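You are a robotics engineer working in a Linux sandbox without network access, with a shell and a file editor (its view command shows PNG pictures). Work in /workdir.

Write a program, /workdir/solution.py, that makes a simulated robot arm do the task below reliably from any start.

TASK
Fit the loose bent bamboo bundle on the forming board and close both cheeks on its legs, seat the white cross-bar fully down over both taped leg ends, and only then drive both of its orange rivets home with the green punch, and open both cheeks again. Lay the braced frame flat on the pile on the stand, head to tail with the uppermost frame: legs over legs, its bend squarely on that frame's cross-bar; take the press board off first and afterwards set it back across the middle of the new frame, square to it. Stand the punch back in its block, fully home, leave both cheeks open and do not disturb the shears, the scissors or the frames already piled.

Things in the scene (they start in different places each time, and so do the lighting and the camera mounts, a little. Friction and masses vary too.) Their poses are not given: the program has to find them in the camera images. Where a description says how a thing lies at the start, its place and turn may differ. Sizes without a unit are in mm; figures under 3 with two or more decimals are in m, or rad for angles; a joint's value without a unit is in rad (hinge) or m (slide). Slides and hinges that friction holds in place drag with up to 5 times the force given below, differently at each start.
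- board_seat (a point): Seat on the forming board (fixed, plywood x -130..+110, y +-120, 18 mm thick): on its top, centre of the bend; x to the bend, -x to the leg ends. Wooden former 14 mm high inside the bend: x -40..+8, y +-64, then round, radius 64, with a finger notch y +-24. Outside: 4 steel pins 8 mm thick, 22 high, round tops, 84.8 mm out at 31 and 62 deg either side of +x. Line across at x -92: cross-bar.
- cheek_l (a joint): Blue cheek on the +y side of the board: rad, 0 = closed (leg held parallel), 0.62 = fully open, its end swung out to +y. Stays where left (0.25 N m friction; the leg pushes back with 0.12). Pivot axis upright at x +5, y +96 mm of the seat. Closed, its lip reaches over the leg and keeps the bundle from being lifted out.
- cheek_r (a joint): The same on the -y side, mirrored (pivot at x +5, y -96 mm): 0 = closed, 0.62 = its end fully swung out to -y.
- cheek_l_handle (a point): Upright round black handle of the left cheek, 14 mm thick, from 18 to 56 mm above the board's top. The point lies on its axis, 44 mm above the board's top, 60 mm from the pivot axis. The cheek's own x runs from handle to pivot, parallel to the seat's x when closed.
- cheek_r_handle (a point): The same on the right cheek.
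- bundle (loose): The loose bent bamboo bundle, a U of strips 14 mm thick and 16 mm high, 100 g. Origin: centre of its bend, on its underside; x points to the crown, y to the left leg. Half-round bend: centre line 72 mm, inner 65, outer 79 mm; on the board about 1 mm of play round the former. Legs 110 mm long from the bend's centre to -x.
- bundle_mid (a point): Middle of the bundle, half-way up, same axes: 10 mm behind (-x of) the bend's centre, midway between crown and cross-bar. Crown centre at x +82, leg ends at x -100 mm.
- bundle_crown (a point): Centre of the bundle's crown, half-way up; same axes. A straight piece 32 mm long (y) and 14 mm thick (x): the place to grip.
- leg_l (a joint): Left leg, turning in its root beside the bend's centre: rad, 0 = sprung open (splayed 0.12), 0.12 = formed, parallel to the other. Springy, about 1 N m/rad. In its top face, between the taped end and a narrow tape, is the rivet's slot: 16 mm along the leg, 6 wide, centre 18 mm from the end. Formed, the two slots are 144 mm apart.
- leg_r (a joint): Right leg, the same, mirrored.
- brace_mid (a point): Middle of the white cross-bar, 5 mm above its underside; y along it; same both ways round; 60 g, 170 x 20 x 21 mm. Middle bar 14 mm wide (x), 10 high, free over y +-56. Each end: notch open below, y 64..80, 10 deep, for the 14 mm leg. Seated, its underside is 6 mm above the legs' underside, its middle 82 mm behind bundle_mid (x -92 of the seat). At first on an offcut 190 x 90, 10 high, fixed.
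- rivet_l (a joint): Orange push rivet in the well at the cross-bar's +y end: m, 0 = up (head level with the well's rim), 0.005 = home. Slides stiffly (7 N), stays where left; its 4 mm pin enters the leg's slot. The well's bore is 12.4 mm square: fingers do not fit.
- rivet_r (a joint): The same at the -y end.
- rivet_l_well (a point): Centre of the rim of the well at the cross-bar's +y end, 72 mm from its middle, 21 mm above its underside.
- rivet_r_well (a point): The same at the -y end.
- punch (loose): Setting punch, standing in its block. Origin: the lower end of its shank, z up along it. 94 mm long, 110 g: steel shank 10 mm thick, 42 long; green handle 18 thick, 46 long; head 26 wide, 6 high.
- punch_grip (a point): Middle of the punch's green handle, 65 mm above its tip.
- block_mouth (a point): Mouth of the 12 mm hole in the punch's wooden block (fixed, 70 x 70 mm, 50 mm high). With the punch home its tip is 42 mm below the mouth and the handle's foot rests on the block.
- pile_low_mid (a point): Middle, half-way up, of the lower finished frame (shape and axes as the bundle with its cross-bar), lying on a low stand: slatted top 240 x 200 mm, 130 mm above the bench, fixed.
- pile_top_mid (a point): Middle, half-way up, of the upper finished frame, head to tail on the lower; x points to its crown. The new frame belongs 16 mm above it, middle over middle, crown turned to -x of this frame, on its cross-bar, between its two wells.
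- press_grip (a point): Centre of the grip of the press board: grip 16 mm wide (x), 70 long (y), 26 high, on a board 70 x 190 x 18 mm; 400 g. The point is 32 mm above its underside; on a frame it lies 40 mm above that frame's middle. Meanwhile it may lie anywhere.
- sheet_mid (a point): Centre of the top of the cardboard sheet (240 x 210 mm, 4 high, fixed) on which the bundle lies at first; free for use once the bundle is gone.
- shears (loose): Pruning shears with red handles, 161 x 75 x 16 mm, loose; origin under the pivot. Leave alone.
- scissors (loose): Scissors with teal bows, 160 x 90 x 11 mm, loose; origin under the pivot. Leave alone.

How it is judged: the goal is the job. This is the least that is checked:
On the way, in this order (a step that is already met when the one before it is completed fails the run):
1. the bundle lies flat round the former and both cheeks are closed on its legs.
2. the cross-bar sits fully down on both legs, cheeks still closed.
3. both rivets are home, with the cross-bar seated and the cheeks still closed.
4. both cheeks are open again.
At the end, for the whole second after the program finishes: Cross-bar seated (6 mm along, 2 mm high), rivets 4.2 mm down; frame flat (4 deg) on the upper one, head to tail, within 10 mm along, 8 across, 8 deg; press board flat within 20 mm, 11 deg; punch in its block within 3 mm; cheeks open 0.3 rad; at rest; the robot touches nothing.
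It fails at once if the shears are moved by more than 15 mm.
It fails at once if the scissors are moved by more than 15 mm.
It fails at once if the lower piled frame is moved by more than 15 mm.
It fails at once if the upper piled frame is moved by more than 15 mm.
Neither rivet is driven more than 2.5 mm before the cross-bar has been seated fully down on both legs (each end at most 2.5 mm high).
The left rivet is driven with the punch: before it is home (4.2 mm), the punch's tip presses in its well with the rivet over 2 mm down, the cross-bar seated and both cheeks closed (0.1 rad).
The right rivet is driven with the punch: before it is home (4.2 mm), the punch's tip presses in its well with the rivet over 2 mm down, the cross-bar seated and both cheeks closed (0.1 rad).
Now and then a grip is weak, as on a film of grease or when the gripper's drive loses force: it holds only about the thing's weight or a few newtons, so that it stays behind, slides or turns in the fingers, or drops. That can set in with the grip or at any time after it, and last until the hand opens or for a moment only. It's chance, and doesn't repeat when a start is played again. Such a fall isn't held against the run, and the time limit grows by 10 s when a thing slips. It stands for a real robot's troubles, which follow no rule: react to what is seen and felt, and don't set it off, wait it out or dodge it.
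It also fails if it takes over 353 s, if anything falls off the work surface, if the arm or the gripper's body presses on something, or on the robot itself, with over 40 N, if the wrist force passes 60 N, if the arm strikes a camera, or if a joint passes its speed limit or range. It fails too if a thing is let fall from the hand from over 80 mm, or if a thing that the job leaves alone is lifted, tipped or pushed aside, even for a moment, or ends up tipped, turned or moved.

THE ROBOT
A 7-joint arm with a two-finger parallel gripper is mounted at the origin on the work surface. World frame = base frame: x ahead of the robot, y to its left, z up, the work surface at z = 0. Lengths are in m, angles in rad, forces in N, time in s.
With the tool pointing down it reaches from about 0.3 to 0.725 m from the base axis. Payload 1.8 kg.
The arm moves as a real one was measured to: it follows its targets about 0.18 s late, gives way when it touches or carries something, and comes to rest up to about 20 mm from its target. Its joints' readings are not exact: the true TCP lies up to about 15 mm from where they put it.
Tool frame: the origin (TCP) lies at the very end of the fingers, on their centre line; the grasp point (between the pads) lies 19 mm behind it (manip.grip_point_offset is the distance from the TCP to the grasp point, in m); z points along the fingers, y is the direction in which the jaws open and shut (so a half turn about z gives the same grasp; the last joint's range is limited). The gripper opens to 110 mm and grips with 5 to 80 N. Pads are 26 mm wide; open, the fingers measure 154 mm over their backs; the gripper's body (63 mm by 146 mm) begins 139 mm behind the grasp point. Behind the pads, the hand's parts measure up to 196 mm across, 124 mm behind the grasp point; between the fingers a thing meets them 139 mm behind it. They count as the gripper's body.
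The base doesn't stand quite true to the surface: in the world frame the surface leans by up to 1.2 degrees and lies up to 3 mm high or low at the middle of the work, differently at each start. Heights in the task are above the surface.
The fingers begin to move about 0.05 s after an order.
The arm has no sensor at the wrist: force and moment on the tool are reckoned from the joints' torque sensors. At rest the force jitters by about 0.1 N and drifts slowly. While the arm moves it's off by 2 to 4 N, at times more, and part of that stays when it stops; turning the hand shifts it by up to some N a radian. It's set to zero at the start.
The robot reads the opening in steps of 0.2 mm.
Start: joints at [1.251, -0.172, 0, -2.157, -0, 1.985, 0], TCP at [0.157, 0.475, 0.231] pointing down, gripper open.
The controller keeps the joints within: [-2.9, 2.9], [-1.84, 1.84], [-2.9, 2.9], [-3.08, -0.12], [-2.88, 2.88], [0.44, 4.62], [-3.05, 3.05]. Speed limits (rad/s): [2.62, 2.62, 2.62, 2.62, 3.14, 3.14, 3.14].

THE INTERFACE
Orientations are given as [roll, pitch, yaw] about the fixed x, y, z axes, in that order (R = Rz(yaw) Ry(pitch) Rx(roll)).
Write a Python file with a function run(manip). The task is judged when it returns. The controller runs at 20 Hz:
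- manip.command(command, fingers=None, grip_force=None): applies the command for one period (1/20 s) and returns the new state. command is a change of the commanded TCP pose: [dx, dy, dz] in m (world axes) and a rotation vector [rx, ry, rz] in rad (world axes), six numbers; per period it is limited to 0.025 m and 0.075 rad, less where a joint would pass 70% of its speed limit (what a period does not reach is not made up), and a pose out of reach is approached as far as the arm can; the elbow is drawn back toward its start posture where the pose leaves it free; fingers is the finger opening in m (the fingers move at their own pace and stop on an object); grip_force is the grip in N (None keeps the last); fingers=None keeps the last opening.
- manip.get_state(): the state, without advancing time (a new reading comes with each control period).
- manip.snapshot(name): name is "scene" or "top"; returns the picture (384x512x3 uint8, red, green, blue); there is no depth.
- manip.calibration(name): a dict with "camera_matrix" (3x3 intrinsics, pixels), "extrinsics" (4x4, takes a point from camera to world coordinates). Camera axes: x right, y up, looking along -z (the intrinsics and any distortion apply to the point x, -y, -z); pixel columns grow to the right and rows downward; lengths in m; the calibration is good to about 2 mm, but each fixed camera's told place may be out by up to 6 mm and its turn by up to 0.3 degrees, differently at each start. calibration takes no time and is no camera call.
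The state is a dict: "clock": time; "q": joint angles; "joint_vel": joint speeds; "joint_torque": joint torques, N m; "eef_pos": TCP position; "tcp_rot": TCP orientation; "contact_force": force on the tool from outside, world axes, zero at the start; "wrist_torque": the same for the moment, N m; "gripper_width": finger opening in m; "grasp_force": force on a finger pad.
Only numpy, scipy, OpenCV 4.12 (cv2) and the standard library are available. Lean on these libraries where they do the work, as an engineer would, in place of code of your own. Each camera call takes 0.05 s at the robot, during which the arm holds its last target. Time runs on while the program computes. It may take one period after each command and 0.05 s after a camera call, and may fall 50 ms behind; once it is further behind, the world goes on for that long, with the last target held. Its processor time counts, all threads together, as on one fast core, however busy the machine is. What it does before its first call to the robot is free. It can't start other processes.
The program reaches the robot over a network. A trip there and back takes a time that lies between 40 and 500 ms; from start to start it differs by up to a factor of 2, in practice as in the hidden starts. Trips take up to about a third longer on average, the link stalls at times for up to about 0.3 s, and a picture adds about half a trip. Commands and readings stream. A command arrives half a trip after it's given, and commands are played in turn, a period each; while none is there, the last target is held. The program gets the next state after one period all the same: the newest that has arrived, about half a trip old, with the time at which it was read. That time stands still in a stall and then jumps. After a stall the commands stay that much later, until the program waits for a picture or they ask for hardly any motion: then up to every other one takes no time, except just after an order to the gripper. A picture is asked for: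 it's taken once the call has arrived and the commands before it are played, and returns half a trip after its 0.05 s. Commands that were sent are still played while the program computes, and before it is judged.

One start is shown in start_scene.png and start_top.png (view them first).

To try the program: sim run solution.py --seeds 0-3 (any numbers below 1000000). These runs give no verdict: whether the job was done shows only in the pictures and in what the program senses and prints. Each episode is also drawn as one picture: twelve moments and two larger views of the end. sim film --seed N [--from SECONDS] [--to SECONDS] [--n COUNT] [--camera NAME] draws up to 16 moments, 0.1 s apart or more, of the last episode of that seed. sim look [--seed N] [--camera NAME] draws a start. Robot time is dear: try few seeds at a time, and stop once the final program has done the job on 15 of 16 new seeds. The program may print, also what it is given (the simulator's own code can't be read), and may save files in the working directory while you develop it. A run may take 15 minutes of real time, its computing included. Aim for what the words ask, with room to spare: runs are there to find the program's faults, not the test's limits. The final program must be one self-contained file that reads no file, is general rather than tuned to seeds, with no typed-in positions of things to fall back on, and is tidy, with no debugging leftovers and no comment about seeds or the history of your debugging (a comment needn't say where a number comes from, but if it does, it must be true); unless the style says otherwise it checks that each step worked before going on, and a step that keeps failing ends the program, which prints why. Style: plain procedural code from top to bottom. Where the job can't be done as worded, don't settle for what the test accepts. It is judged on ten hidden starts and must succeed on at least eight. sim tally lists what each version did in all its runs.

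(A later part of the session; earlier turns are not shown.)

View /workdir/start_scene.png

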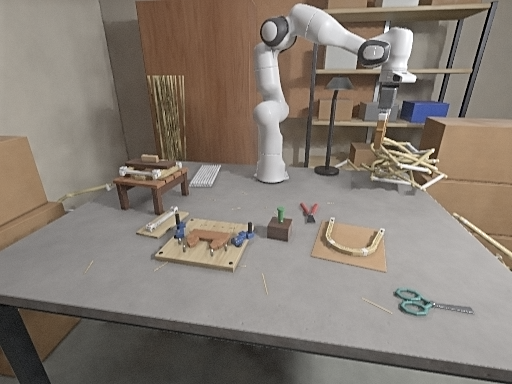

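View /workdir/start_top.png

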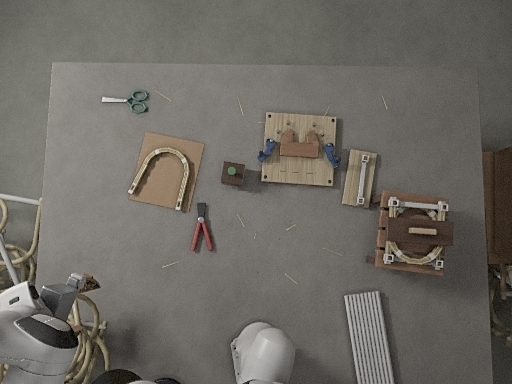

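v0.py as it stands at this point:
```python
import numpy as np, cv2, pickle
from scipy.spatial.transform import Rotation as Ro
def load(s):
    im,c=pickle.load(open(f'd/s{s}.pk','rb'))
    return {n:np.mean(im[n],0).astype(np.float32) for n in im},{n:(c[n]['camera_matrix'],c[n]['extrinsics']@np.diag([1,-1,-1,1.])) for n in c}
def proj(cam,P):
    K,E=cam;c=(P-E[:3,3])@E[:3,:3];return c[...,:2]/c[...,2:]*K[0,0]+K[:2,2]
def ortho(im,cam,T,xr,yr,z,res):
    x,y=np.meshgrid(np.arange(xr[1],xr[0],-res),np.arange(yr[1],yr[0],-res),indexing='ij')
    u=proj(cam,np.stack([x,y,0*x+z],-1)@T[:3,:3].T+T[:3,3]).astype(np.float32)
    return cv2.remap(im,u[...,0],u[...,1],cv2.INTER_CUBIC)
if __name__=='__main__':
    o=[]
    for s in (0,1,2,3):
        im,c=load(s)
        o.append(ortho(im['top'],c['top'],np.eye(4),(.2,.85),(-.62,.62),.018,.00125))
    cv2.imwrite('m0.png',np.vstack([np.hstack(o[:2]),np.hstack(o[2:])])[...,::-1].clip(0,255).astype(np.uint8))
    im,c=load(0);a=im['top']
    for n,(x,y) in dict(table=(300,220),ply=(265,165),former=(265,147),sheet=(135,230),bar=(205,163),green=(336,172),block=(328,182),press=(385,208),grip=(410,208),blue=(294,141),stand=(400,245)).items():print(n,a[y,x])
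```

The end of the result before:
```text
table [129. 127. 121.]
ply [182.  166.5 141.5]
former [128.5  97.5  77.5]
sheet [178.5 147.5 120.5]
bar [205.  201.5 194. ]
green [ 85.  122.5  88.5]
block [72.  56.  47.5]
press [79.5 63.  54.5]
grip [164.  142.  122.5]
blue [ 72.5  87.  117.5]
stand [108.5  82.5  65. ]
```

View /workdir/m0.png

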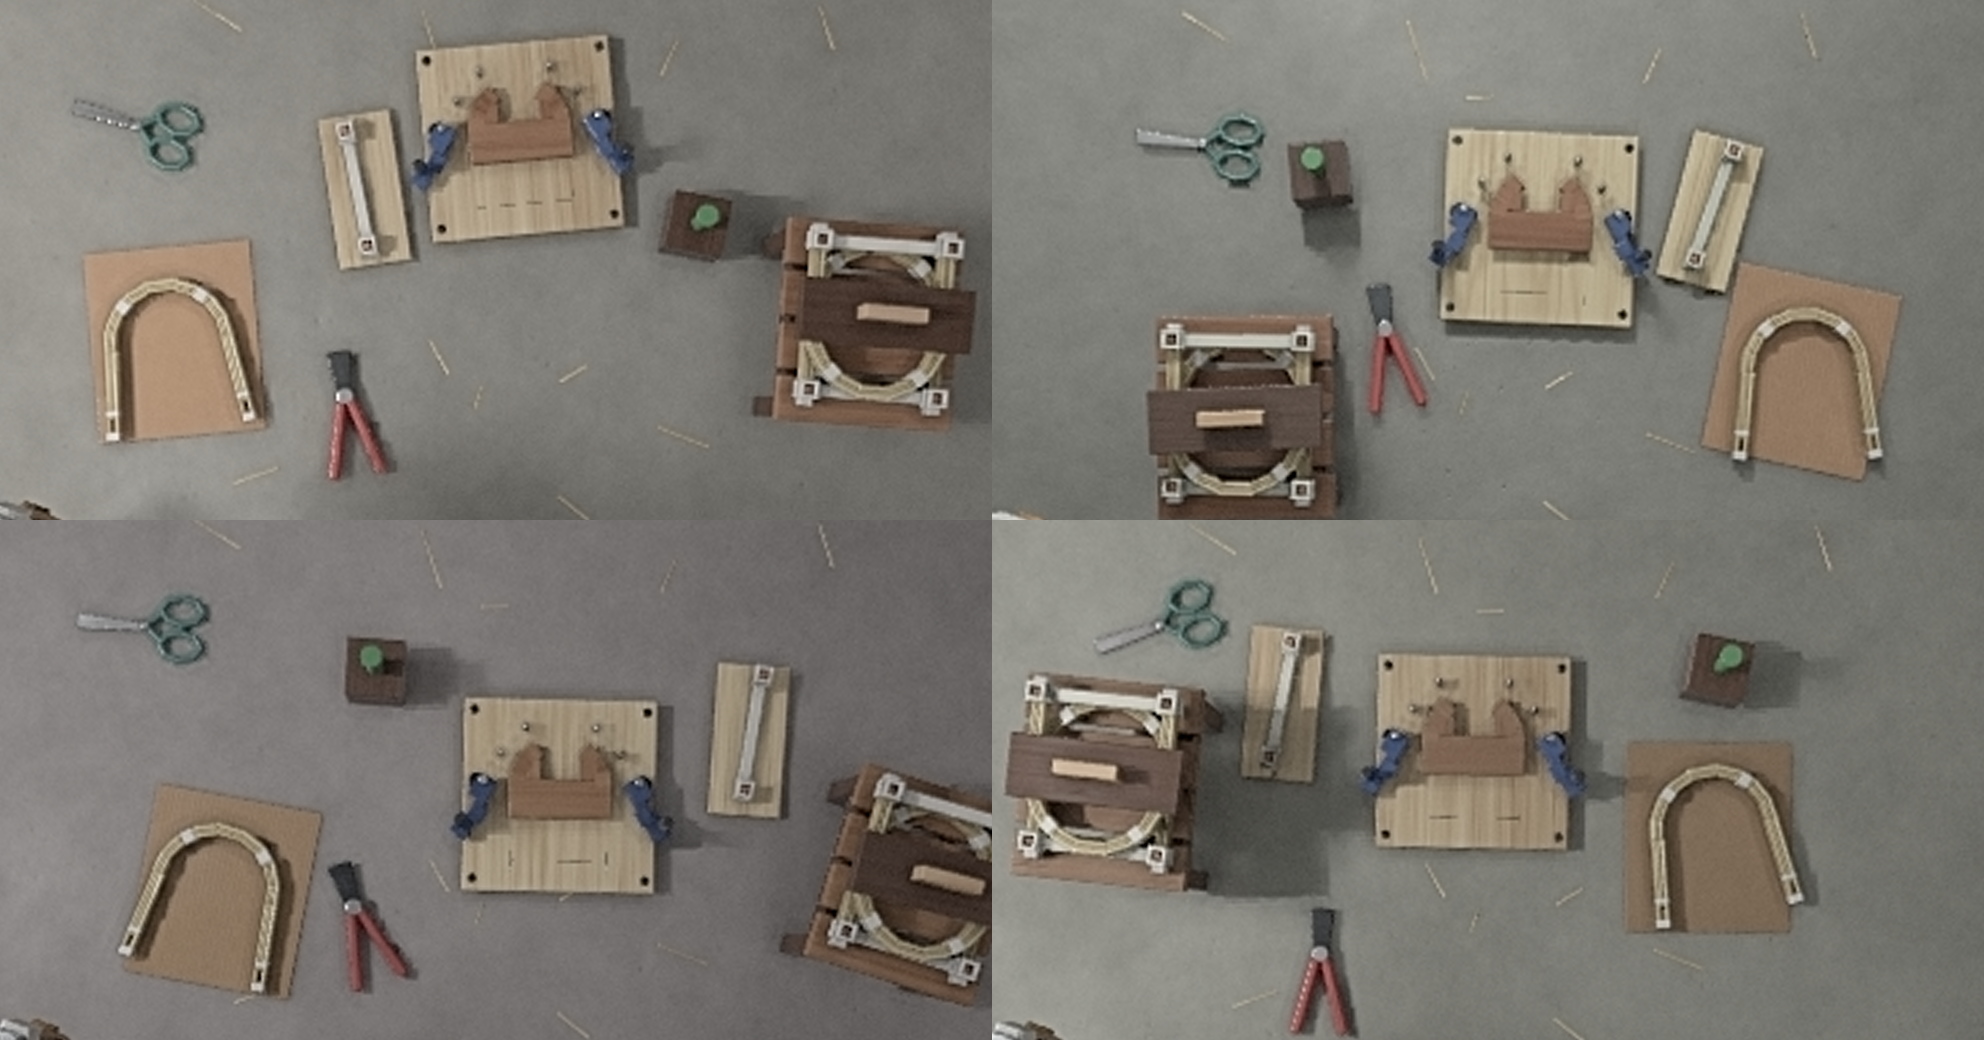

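```bash
cd /workdir; cat > vis.py <<'E'
import numpy as np, cv2
from scipy.spatial.transform import Rotation as Ro
MM=1e-3
COLOURS = dict(bench=(128,127,122), ply=(185,168,140), former=(155,118,92), dark=(50,42,36), blue=(68,86,125),
    white=(208,206,200), rivet=(120,90,75), bamboo=(185,172,135), sheet=(170,138,108), green=(92,145,100),
    block=(72,56,48), steel=(130,130,128), press=(80,63,55), grip=(185,155,128), stand=(135,98,76),
    finger=(110,80,45), body=(70,70,72), shell=(200,200,200))
MATERIALS=list(COLOURS)
PALETTE=np.float32([np.multiply(c,k) for c in COLOURS.values() for k in (1,.7)])
def pose(x=0,y=0,z=0,yaw=0,tilt=(0,0)):
    T=np.eye(4);T[:3,:3]=cv2.Rodrigues(np.array([tilt[0],tilt[1],0.]))[0]@cv2.Rodrigues(np.array([0.,0.,yaw]))[0];T[:3,3]=x,y,z;return T
def twist(v):
    T=np.eye(4);T[:3,:3]=cv2.Rodrigues(np.array(v[3:],float))[0];T[:3,3]=v[:3];return T
def apply(T,P): return np.asarray(P)@T[:3,:3].T+T[:3,3]
def rect(x0,x1,y0,y1): return np.array([[x0,y0],[x1,y0],[x1,y1],[x0,y1]],float)
def arc(r,a0,a1,n):
    a=np.radians(np.linspace(a0,a1,n));return r*np.c_[np.cos(a),np.sin(a)]
def disc(r,x=0,y=0): return arc(r,0,330,12)*1.02+[x,y]
def prism(outline,z0,z1,material,T=np.eye(4)):
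    o=np.asarray(outline,float)
    if cv2.contourArea(np.float32(o),True)<0:o=o[::-1]
    V=np.vstack([np.c_[o,np.full(len(o),z)] for z in (z0,z1)])*MM
    return apply(T,V),2*MATERIALS.index(material)
def placed(T,model): return [(apply(T,V),m) for V,m in model]
def project(cam,P):
    K,E=cam;c=(P-E[:3,3])@E[:3,:3];return c[...,:2]/c[...,2:]*K[0,0]+K[:2,2]
def draw(model,to_pixels,shape):
    img=np.zeros(shape,np.uint8)
    U=np.int32(np.round(to_pixels(np.vstack([V for V,_ in model]))*16));k=0
    for V,m in model:
        n=len(V)//2;lo,hi=U[k:k+n],U[k+n:k+2*n];k+=2*n
        if V[0,2]!=V[n,2] or V[0,0]!=V[n,0]:
            i=np.arange(n)
            for quad in np.stack([lo,hi,hi[i-1],lo[i-1]],1): cv2.fillConvexPoly(img,quad,m+1,8,4)
        cv2.fillPoly(img,[hi if cv2.contourArea(hi,True)<0 else lo],m,8,4)
    return img
def channels(rgb):
    return np.float32(rgb)@np.float32([[.3,.59,.11],[1,-1,0],[.5,.5,-1]]).T
SUB=4
def view_terms(build,x,steps,image,cam,margin=5):
    model=build(x)
    u=project(cam,np.vstack([V for V,_ in model]))
    lo=np.clip(np.floor(u.min(0))-margin,0,[500,372]).astype(int);hi=np.clip(np.ceil(u.max(0))+margin,lo+10,[512,384]).astype(int)
    w,h=hi-lo
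    render=lambda m:draw(m,lambda P:(project(cam,P)-lo+.5)*SUB-.5,(h*SUB,w*SUB)).ravel()
    soft=lambda a:cv2.GaussianBlur(a,(5,5),.8)
    I=cv2.GaussianBlur(channels(image[lo[1]:hi[1],lo[0]:hi[0]]),(5,5),.75)
    lab=render(model)
    used=np.flatnonzero(np.bincount(lab));L=len(used)
    index=np.zeros(len(PALETTE),int);index[used]=range(L)
    pix=((np.arange(h*SUB)//SUB*w)[:,None]+np.arange(w*SUB)//SUB).ravel()
    A=soft(np.float32(np.bincount(pix*L+index[lab],minlength=h*w*L).reshape(h,w,L))/SUB**2).reshape(h,w,L)
    a=A.reshape(-1,L);nom=channels(PALETTE[used])
    c=nom+np.linalg.solve(a.T@a+.3*np.eye(L),a.T@(I.reshape(-1,3)-a@nom))
    C=np.tile(np.float32(c),(h,w,1,1))
    local=lambda z:cv2.blur(cv2.blur(z.reshape(h,w,-1),(5,5)),(5,5)).reshape(z.shape)
    den=local(A)[...,None]+.03
    for k in range(4):
        r=I-(A[:,:,None,:]@C)[:,:,0]
        if k<3:C+=local(A[...,None]*r[:,:,None,:])/den
    C=C.reshape(h*w,L,3);J=[]
    for d in np.diag(steps):
        p,m=render(build(x+d)),render(build(x-d));i=np.flatnonzero(p!=m)
        dc=C[pix[i],index[p[i]]]-C[pix[i],index[m[i]]]
        J.append(soft(np.stack([np.bincount(pix[i],dc[:,k],h*w) for k in range(3)],1).astype(np.float32).reshape(h,w,3)).reshape(-1,3)/(2*SUB**2))
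    J=np.array(J);r=r.reshape(-1,3)
    wt=1/(1+(r**2).sum(1)/15**2)
    Jw=(J*wt[:,None]).reshape(len(x),-1)
    DBG[:]=[I,I-r.reshape(h,w,3),lab.reshape(h*SUB,w*SUB),lo]
    return Jw@J.reshape(len(x),-1).T,Jw@r.ravel()
DBG=[]
def fit(build,steps,spread,views,rounds=10,x0=None):
    steps=np.array(steps,float);x=np.zeros(len(steps)) if x0 is None else np.array(x0,float);prior=(steps/np.array(spread)*20)**2
    for k in range(rounds):
        H,g=np.diag(prior),-prior*x/steps
        for image,cam in views:
            h,b=view_terms(build,x,steps,image,cam);H=H+h;g=g+b
        d=np.linalg.solve(H,g)*1.3;d/=max(1,abs(d).max()/2.5)
        x=x+d*steps
        if abs(d).max()<.04:break
    DBG.append(k)
    return x
def search(image,cam,model,z,yaws,area=(.15,.85,-.7,.7),res=.004,rim=2):
    x0,x1,y0,y1=area
    reach=max(np.hypot(V[:,0],V[:,1]).max() for V,_ in model)+rim*res;n=int(reach/res)+1
    xs,ys=np.arange(x0-n*res,x1+n*res,res),np.arange(y0-n*res,y1+n*res,res)
    X,Y=np.meshgrid(xs,ys);u=np.float32(project(cam,np.dstack([X,Y,0*X+z])))
    I=cv2.GaussianBlur(channels(cv2.remap(image,u[...,0],u[...,1],cv2.INTER_LINEAR)),(3,3),.6)*np.float32([1,1.5,1.5])
    best=(-2,None)
    for yaw in yaws:
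        lab=draw(placed(pose(yaw=yaw),model),lambda P:(P[:,:2]/res*[1,-1]+n+.5)*3-.5,(6*n+3,6*n+3))[::-1]
        size=(2*n+1,)*2
        t=cv2.GaussianBlur(cv2.resize(channels(PALETTE)[lab],size,interpolation=cv2.INTER_AREA),(3,3),.6)*np.float32([1,1.5,1.5])
        mask=np.float32(cv2.resize(np.float32(lab>0),size,interpolation=cv2.INTER_AREA)>.3)
        if rim: mask=cv2.dilate(mask,np.ones((2*rim+1,)*2))
        s=np.nan_to_num(cv2.matchTemplate(I,t,cv2.TM_CCOEFF_NORMED,mask=np.dstack([mask]*3)),posinf=0,neginf=0)
        _,v,_,(i,j)=cv2.minMaxLoc(s)
        if v>best[0]:best=v,(xs[i+n],ys[j+n],yaw)
    return best
MIRROR=np.array([1,-1])
def cheek(side,angle):
    T=pose(.005,side*.096,0,-side*angle);m=[1,side]
    return [prism(rect(-70,6,-16,-4)*m,1,18,'blue',T),prism(disc(13),1,20,'blue',T),prism(rect(-40,-15,-24,-4)*m,18,22,'blue',T),prism(disc(7,-60,0),18,56,'dark',T)]
horn=np.vstack([[[-40,64]],arc(64,90,30,7),[[42,24],[8,24]]])
BOARD=[prism(rect(-130,110,-120,120),-18,0,'ply')]+[prism(disc(6,-10+a,b),0,0,'dark') for a in (-108,108) for b in (-108,108)]+[prism(np.vstack([horn,(horn*MIRROR)[::-1]]),0,14,'former')]
def bundle(splay):
    m=[prism(np.vstack([arc(79,-90,90,13),arc(65,90,-90,13)]),0,16,'bamboo')];tapes=[]
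    for s in (1,-1):
        T=pose(0,s*.072,0,-s*splay)
        m.insert(0,prism(rect(-110,0,-7,7),0,16,'bamboo',T))
        tapes+=[prism(rect(-110,-78,-7,7),16,16,'white',T),prism(rect(-100,-84,-3,3),16,16,'dark',T),prism(rect(65,79,-7,7),16,16,'white',pose(yaw=s*.65))]
    return m+tapes
BAR=[prism(rect(-7,7,-58,58),0,10,'white')]+[p for s in (1,-1) for p in (prism(rect(-10,10,59*s,85*s),0,14,'white'),prism(rect(-10,10,62*s,82*s),14,21,'white'),prism(rect(-6.2,6.2,65.8*s,78.2*s),21,21,'rivet'))]
PUNCH=[prism(disc(5),0,42,'steel'),prism(disc(9),42,88,'green'),prism(disc(13),88,94,'green')]
BLOCK=[prism(rect(-35,35,-35,35),-50,0,'block')]
PRESS=[prism(rect(-35,35,-95,95),0,18,'press'),prism(rect(-8,8,-35,35),18,45,'grip')]
FRAME=placed(pose(.010),bundle(0))+placed(pose(-.082,0,.006),BAR)
SHEET=[prism(rect(-120,120,-105,105),-4,0,'sheet')]
OFFCUT=[prism(rect(-45,45,-95,95),-10,0,'ply')]
STAND=[prism(rect(-120,120,-100,100),-12,0,'stand')]
E
cat > t1.py <<'E'
from vis import *
from v0 import load,ortho
import time,pickle
cv2.setNumThreads(1)
np.set_printoptions(precision=3,suppress=True,linewidth=170)
TH=dict(board=(BOARD+cheek(1,.62)+cheek(-1,.62),.018,.025,0,range(-30,31,5)),
bundle=(bundle(.12),.004,.02,1,range(-40,41,5)),bar=(BAR,.01,.025,1,range(60,121,5)),block=(BLOCK+placed(pose(z=-.042),PUNCH[1:]),.05,.075,1,range(0,90,15)),
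pile=(placed(pose(z=-.016,yaw=np.pi),FRAME)+FRAME+placed(pose(z=.016),PRESS),.146,.17,0,range(150,211,5)))
out={}
for s in range(16):
    im,c=load(s)
    for n,(m,z,zs,rim,yaws) in TH.items():
        t=time.process_time();v,(x,y,a)=search(im['top'],c['top'],m,zs,np.radians(yaws),rim=rim);t1=time.process_time()
        T=pose(x,y,z,a);st=[.0012,.0012,.012]
        p=fit(lambda p:placed(T@pose(p[0],p[1],0,p[2]),m),st,[.02,.02,.3],[(im['top'],c['top'])],20)
        T=T@pose(p[0],p[1],0,p[2]);out[s,n]=T
        print(s,n,round(v,2),np.array([x,y,a]),p*1e3,DBG[-1],round(t1-t,2),round(time.process_time()-t1,2))
pickle.dump(out,open('d/poses.pk','wb'))
E
OMP_NUM_THREADS=1 OPENBLAS_NUM_THREADS=1 python3 t1.py
```

```text
0 board 0.79 [ 0.686 -0.028  0.087] [ 1.538 -0.767  2.422] 10 0.66 0.16
0 bundle 0.51 [0.422 0.412 0.175] [ -0.089  -4.631 -30.129] 17 0.79 0.14
0 bar 0.64 [0.614 0.176 1.745] [-2.427  1.618 15.577] 19 0.56 0.06
0 block 0.7 [ 0.566 -0.248  0.   ] [  -0.199    1.595 -181.462] 13 0.22 0.03
0 pile 0.79 [ 0.442 -0.42   3.054] [ 1.623  3.988 17.704] 18 0.66 0.27
1 board 0.76 [ 0.574 -0.064  0.   ] [  0.011  -0.676 -23.66 ] 9 0.61 0.13
1 bundle 0.57 [ 0.39  -0.396  0.   ] [-2.538  0.474 21.182] 7 0.75 0.05
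1 bar 0.56 [ 0.578 -0.272  1.222] [-0.823 -1.839  3.55 ] 19 0.57 0.06
1 block 0.52 [0.638 0.208 0.262] [  -6.245    1.788 -133.154] 16 0.29 0.07
1 pile 0.69 [0.334 0.28  3.142] [  0.451  -0.547 -19.217] 10 0.76 0.23
2 board 0.76 [ 0.514 -0.08   0.   ] [  2.239   1.556 -17.741] 11 0.76 0.17
2 bundle 0.56 [ 0.394  0.352 -0.262] [ -1.787  -3.266 -21.314] 11 0.91 0.13
2 bar 0.61 [ 0.582 -0.316  1.396] [-2.103 -1.849  8.412] 19 0.83 0.1
2 block 0.58 [0.658 0.148 0.   ] [ -0.332   0.186 -54.449] 9 0.33 0.04
2 pile 0.77 [ 0.394 -0.476  2.88 ] [  0.048   2.471 -26.174] 13 0.83 0.33
3 board 0.74 [0.57 0.02 0.  ] [  0.632  -1.141 -17.605] 7 0.77 0.1
3 bundle 0.59 [ 0.466 -0.28   0.175] [-0.972 -1.894 10.494] 9 0.8 0.09
3 bar 0.57 [ 0.426 -0.212  1.658] [ -1.264  -0.738 -27.924] 19 0.66 0.09
3 block 0.61 [ 0.658 -0.284  1.309] [ 0.654 -0.641 57.398] 19 0.29 0.09
3 pile 0.72 [0.51  0.436 3.054] [  0.413   1.765 -12.378] 9 0.94 0.21
4 board 0.73 [0.522 0.012 0.   ] [  4.267   0.203 -25.693] 12 0.9 0.22
4 bundle 0.56 [ 0.422  0.448 -0.087] [-0.009 -2.802 17.762] 12 0.89 0.12
4 bar 0.66 [ 0.67  -0.212  1.658] [ -0.173   1.568 -28.607] 10 0.86 0.05
4 block 0.51 [0.63  0.212 0.   ] [-4.872 -3.549 81.934] 17 0.33 0.08
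4 pile 0.77 [ 0.446 -0.28   3.229] [ 1.445  1.71  42.67 ] 12 0.87 0.19
5 board 0.74 [0.626 0.036 0.   ] [  1.907   1.106 -18.891] 10 0.64 0.14
5 bundle 0.52 [ 0.402 -0.32  -0.175] [-1.615 -2.754  3.62 ] 9 0.75 0.06
5 bar 0.63 [0.598 0.288 1.658] [-1.046  1.775 25.759] 19 0.58 0.06
5 block 0.56 [ 0.654 -0.216  0.262] [  -4.476    5.036 -241.465] 19 0.26 0.06
5 pile 0.68 [0.354 0.296 3.054] [  2.334  -0.285 -37.352] 12 0.78 0.25
6 board 0.75 [ 0.578 -0.004 -0.087] [ -0.887  -2.66  -36.941] 9 0.85 0.21
6 bundle 0.55 [0.434 0.34  0.175] [-0.176 -4.105  9.952] 11 1.03 0.1
6 bar 0.66 [ 0.51  -0.24   1.396] [  0.295   3.009 -29.998] 19 0.85 0.1
6 block 0.56 [0.67  0.252 0.262] [  -3.831   -2.124 -187.755] 12 0.33 0.06
6 pile 0.81 [ 0.442 -0.416  3.054] [ 0.19   3.04  41.531] 18 0.98 0.43
7 board 0.75 [ 0.666 -0.076 -0.087] [ 3.316  1.239 23.515] 11 0.93 0.26
7 bundle 0.58 [ 0.398 -0.384 -0.349] [ -1.22   -3.785 -31.257] 9 1.05 0.11
7 bar 0.71 [0.578 0.136 1.571] [-0.158  2.232 16.653] 19 0.79 0.05
7 block 0.61 [ 0.602 -0.324  0.262] [  -1.474    3.905 -369.528] 19 0.29 0.08
7 pile 0.73 [0.43  0.388 3.054] [ -0.446  -0.745 -12.476] 9 0.94 0.22
8 board 0.75 [ 0.482 -0.124 -0.087] [-0.051  1.556  2.805] 8 0.94 0.22
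8 bundle 0.59 [ 0.482  0.336 -0.349] [  3.134  -3.843 -13.879] 12 1.07 0.14
8 bar 0.7 [0.63  0.164 1.484] [ -0.902  -0.395 -15.442] 19 0.83 0.09
8 block 0.64 [ 0.658 -0.3    1.309] [  2.541   2.527 378.44 ] 19 0.3 0.08
8 pile 0.81 [ 0.438 -0.432  2.967] [ 0.124  4.334 22.884] 19 0.98 0.49
9 board 0.73 [ 0.51   0.096 -0.087] [  3.708   0.491 -47.056] 19 0.94 0.34
9 bundle 0.53 [ 0.478 -0.292  0.524] [ -0.426  -0.933 -43.784] 6 1.15 0.08
9 bar 0.55 [ 0.634 -0.104  1.833] [-0.246  1.98  -8.521] 19 0.86 0.11
9 block 0.51 [0.658 0.3   0.   ] [ -4.371  -4.728 -81.93 ] 16 0.36 0.08
9 pile 0.6 [0.49  0.072 2.967] [-0.484  3.012 38.021] 15 1.03 0.35
10 board 0.77 [0.618 0.08  0.   ] [ 2.863  1.482 18.42 ] 9 1.01 0.21
10 bundle 0.57 [0.382 0.324 0.175] [-0.82  -1.437  9.581] 10 1.15 0.11
10 bar 0.62 [ 0.594 -0.132  1.658] [ -0.566  -1.393 -42.223] 12 0.91 0.05
10 block 0.51 [0.634 0.328 0.   ] [  -1.841   -4.714 -113.317] 12 0.34 0.05
10 pile 0.8 [ 0.47  -0.424  2.88 ] [ 1.013  3.362 40.485] 13 1.06 0.35
11 board 0.75 [ 0.614 -0.076  0.087] [  1.715  -0.727 -44.693] 12 0.98 0.27
11 bundle 0.54 [ 0.514  0.372 -0.349] [ -0.402  -3.776 -23.523] 15 1.12 0.17
11 bar 0.68 [ 0.606 -0.288  1.745] [ -1.919   3.154 -33.124] 10 0.86 0.05
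11 block 0.62 [0.546 0.148 0.262] [ -4.433  -2.845 -49.632] 19 0.33 0.08
11 pile 0.75 [ 0.334 -0.28   3.054] [ 2.24   2.54  21.225] 19 1.02 0.46
12 board 0.76 [ 0.634 -0.048 -0.087] [  2.797  -0.657 -18.711] 15 0.98 0.35
12 bundle 0.57 [ 0.446 -0.308 -0.262] [-2.054 -0.466 35.482] 8 1.12 0.09
12 bar 0.57 [ 0.438 -0.228  1.222] [-1.871  0.275 -5.09 ] 14 0.81 0.07
12 block 0.52 [ 0.638 -0.284  0.262] [  -3.575    3.747 -196.01 ] 14 0.31 0.05
12 pile 0.6 [ 0.59  -0.052  2.967] [ 0.105  0.145 -0.178] 1 0.95 0.04
13 board 0.77 [ 0.478 -0.036 -0.087] [  0.452  -0.962 -21.738] 7 0.99 0.16
13 bundle 0.53 [ 0.506 -0.432  0.   ] [ 0.66   2.021 22.547] 7 1.15 0.08
13 bar 0.58 [0.626 0.188 1.833] [ -2.023   4.626 -10.643] 19 0.88 0.1
13 block 0.65 [ 0.534 -0.252  0.262] [   0.398    4.735 -352.556] 19 0.33 0.08
13 pile 0.69 [0.426 0.372 3.054] [-0.485  0.562 -4.908] 8 0.89 0.19
14 board 0.75 [0.562 0.024 0.087] [  0.571   0.908 -42.333] 19 0.88 0.47
14 bundle 0.55 [ 0.418 -0.388 -0.087] [ -2.44   -0.128 -12.23 ] 8 1.14 0.09
14 bar 0.69 [0.606 0.256 1.396] [-2.655  1.203  0.008] 10 0.85 0.05
14 block 0.61 [ 0.65 -0.16  0.  ] [-4.481  0.486 -9.121] 9 0.32 0.03
14 pile 0.62 [0.374 0.412 3.403] [  3.406  -1.586 -41.88 ] 19 0.98 0.54
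15 board 0.76 [ 0.522 -0.036  0.   ] [ 1.483  1.848 13.877] 19 0.91 0.4
15 bundle 0.56 [0.41 0.34 0.  ] [-1.217 -0.841 -9.92 ] 6 1.06 0.07
15 bar 0.67 [ 0.578 -0.256  1.396] [-1.395 -1.699 30.896] 19 0.84 0.09
15 block 0.45 [0.626 0.332 0.   ] [ -2.545  -4.894 -63.277] 13 0.32 0.05
15 pile 0.74 [ 0.438 -0.416  2.793] [ 0.723  4.911 30.382] 18 0.96 0.48
```

```bash
cd /workdir; cat > t2.py <<'E'
from vis import *
from v0 import load,ortho
import pickle
P=pickle.load(open('d/poses.pk','rb'));D=[load(s) for s in range(16)]
def avg(n,xr,yr,z,res,cam='top',skip=(3,9,12)):
    a=np.mean([ortho(D[s][0][cam],D[s][1][cam],P[s,n],xr,yr,z,res) for s in range(16) if s not in skip],0)
    a=a.clip(0,255).astype(np.uint8).copy()
    for x in np.arange(np.ceil(xr[0]*50),xr[1]*50)/50: r=int((xr[1]-x)/res);a[r,:12]=255,0,0;cv2.putText(a,'%d'%round(x*1e3),(12,r+4),0,.4,(255,0,0))
    for y in np.arange(np.ceil(yr[0]*50),yr[1]*50)/50: r=int((yr[1]-y)/res);a[:12,r]=255,0,0;cv2.putText(a,'%d'%round(y*1e3),(r-10,24),0,.4,(255,0,0))
    return a
o=np.zeros((1500,1950,3),np.uint8)
def put(a,r,c):o[r:r+a.shape[0],c:c+a.shape[1]]=a
put(avg('board',(-.14,.12),(-.16,.16),.0,1/3000),0,0)
put(avg('board',(-.14,.12),(-.16,.16),.018,1/3000),0,970)
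put(avg('bundle',(-.125,.095),(-.11,.11),.016,1/3000),790,0)
put(avg('bar',(-.025,.025),(-.1,.1),.021,1/3000),790,670)
put(avg('bar',(-.025,.025),(-.1,.1),.014,1/3000),950,670)
put(avg('block',(-.05,.05),(-.05,.05),.0,1/3000),1110,670)
put(avg('pile',(-.11,.11),(-.11,.11),.016,1/3000),790,1280)
cv2.imwrite('m0.png',o[...,::-1])
E
python3 t2.py
```

View /workdir/m0.png

```text
Traceback (most recent call last):
  File "/workdir/t2.py", line 13, in <module>
    put(avg('board',(-.14,.12),(-.16,.16),.0,1/3000),0,0)
        ~~~^^^^^^^^^^^^^^^^^^^^^^^^^^^^^^^^^^^^^^^^^
  File "/workdir/t2.py", line 8, in avg
    for x in np.arange(np.ceil(xr[0]*50),xr[1]*50)/50: r=int((xr[1]-x)/res);a[r,:12]=255,0,0;cv2.putText(a,'%d'%round(x*1e3),(12,r+4),0,.4,(255,0,0))
                                                                            ~^^^^^^^
IndexError: index 780 is out of bounds for axis 0 with size 780
```

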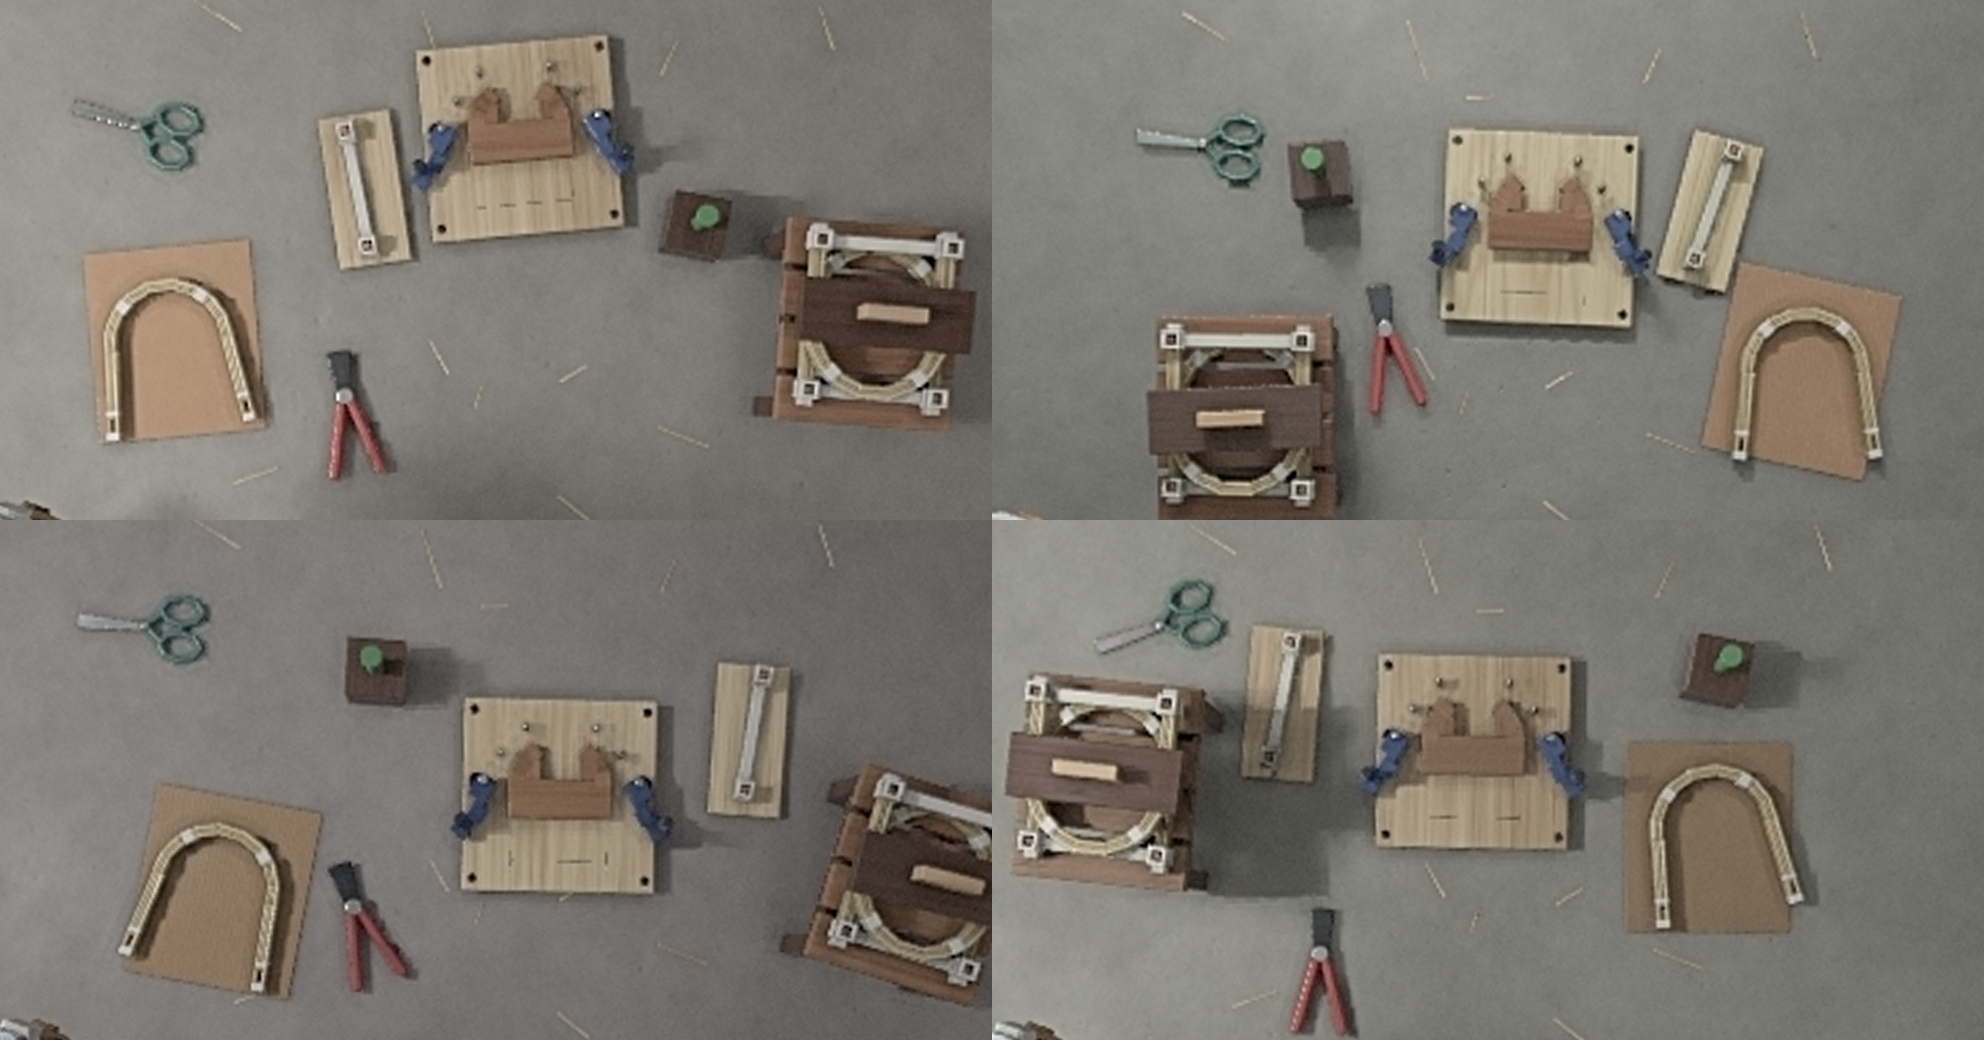

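```bash
cd /workdir; sed -i 's/res);a\[r,:12\]/res)-1;a[r,:12]/; s/res);a\[:12,r\]/res)-1;a[:12,r]/' t2.py; python3 t2.py
```

View /workdir/m0.png

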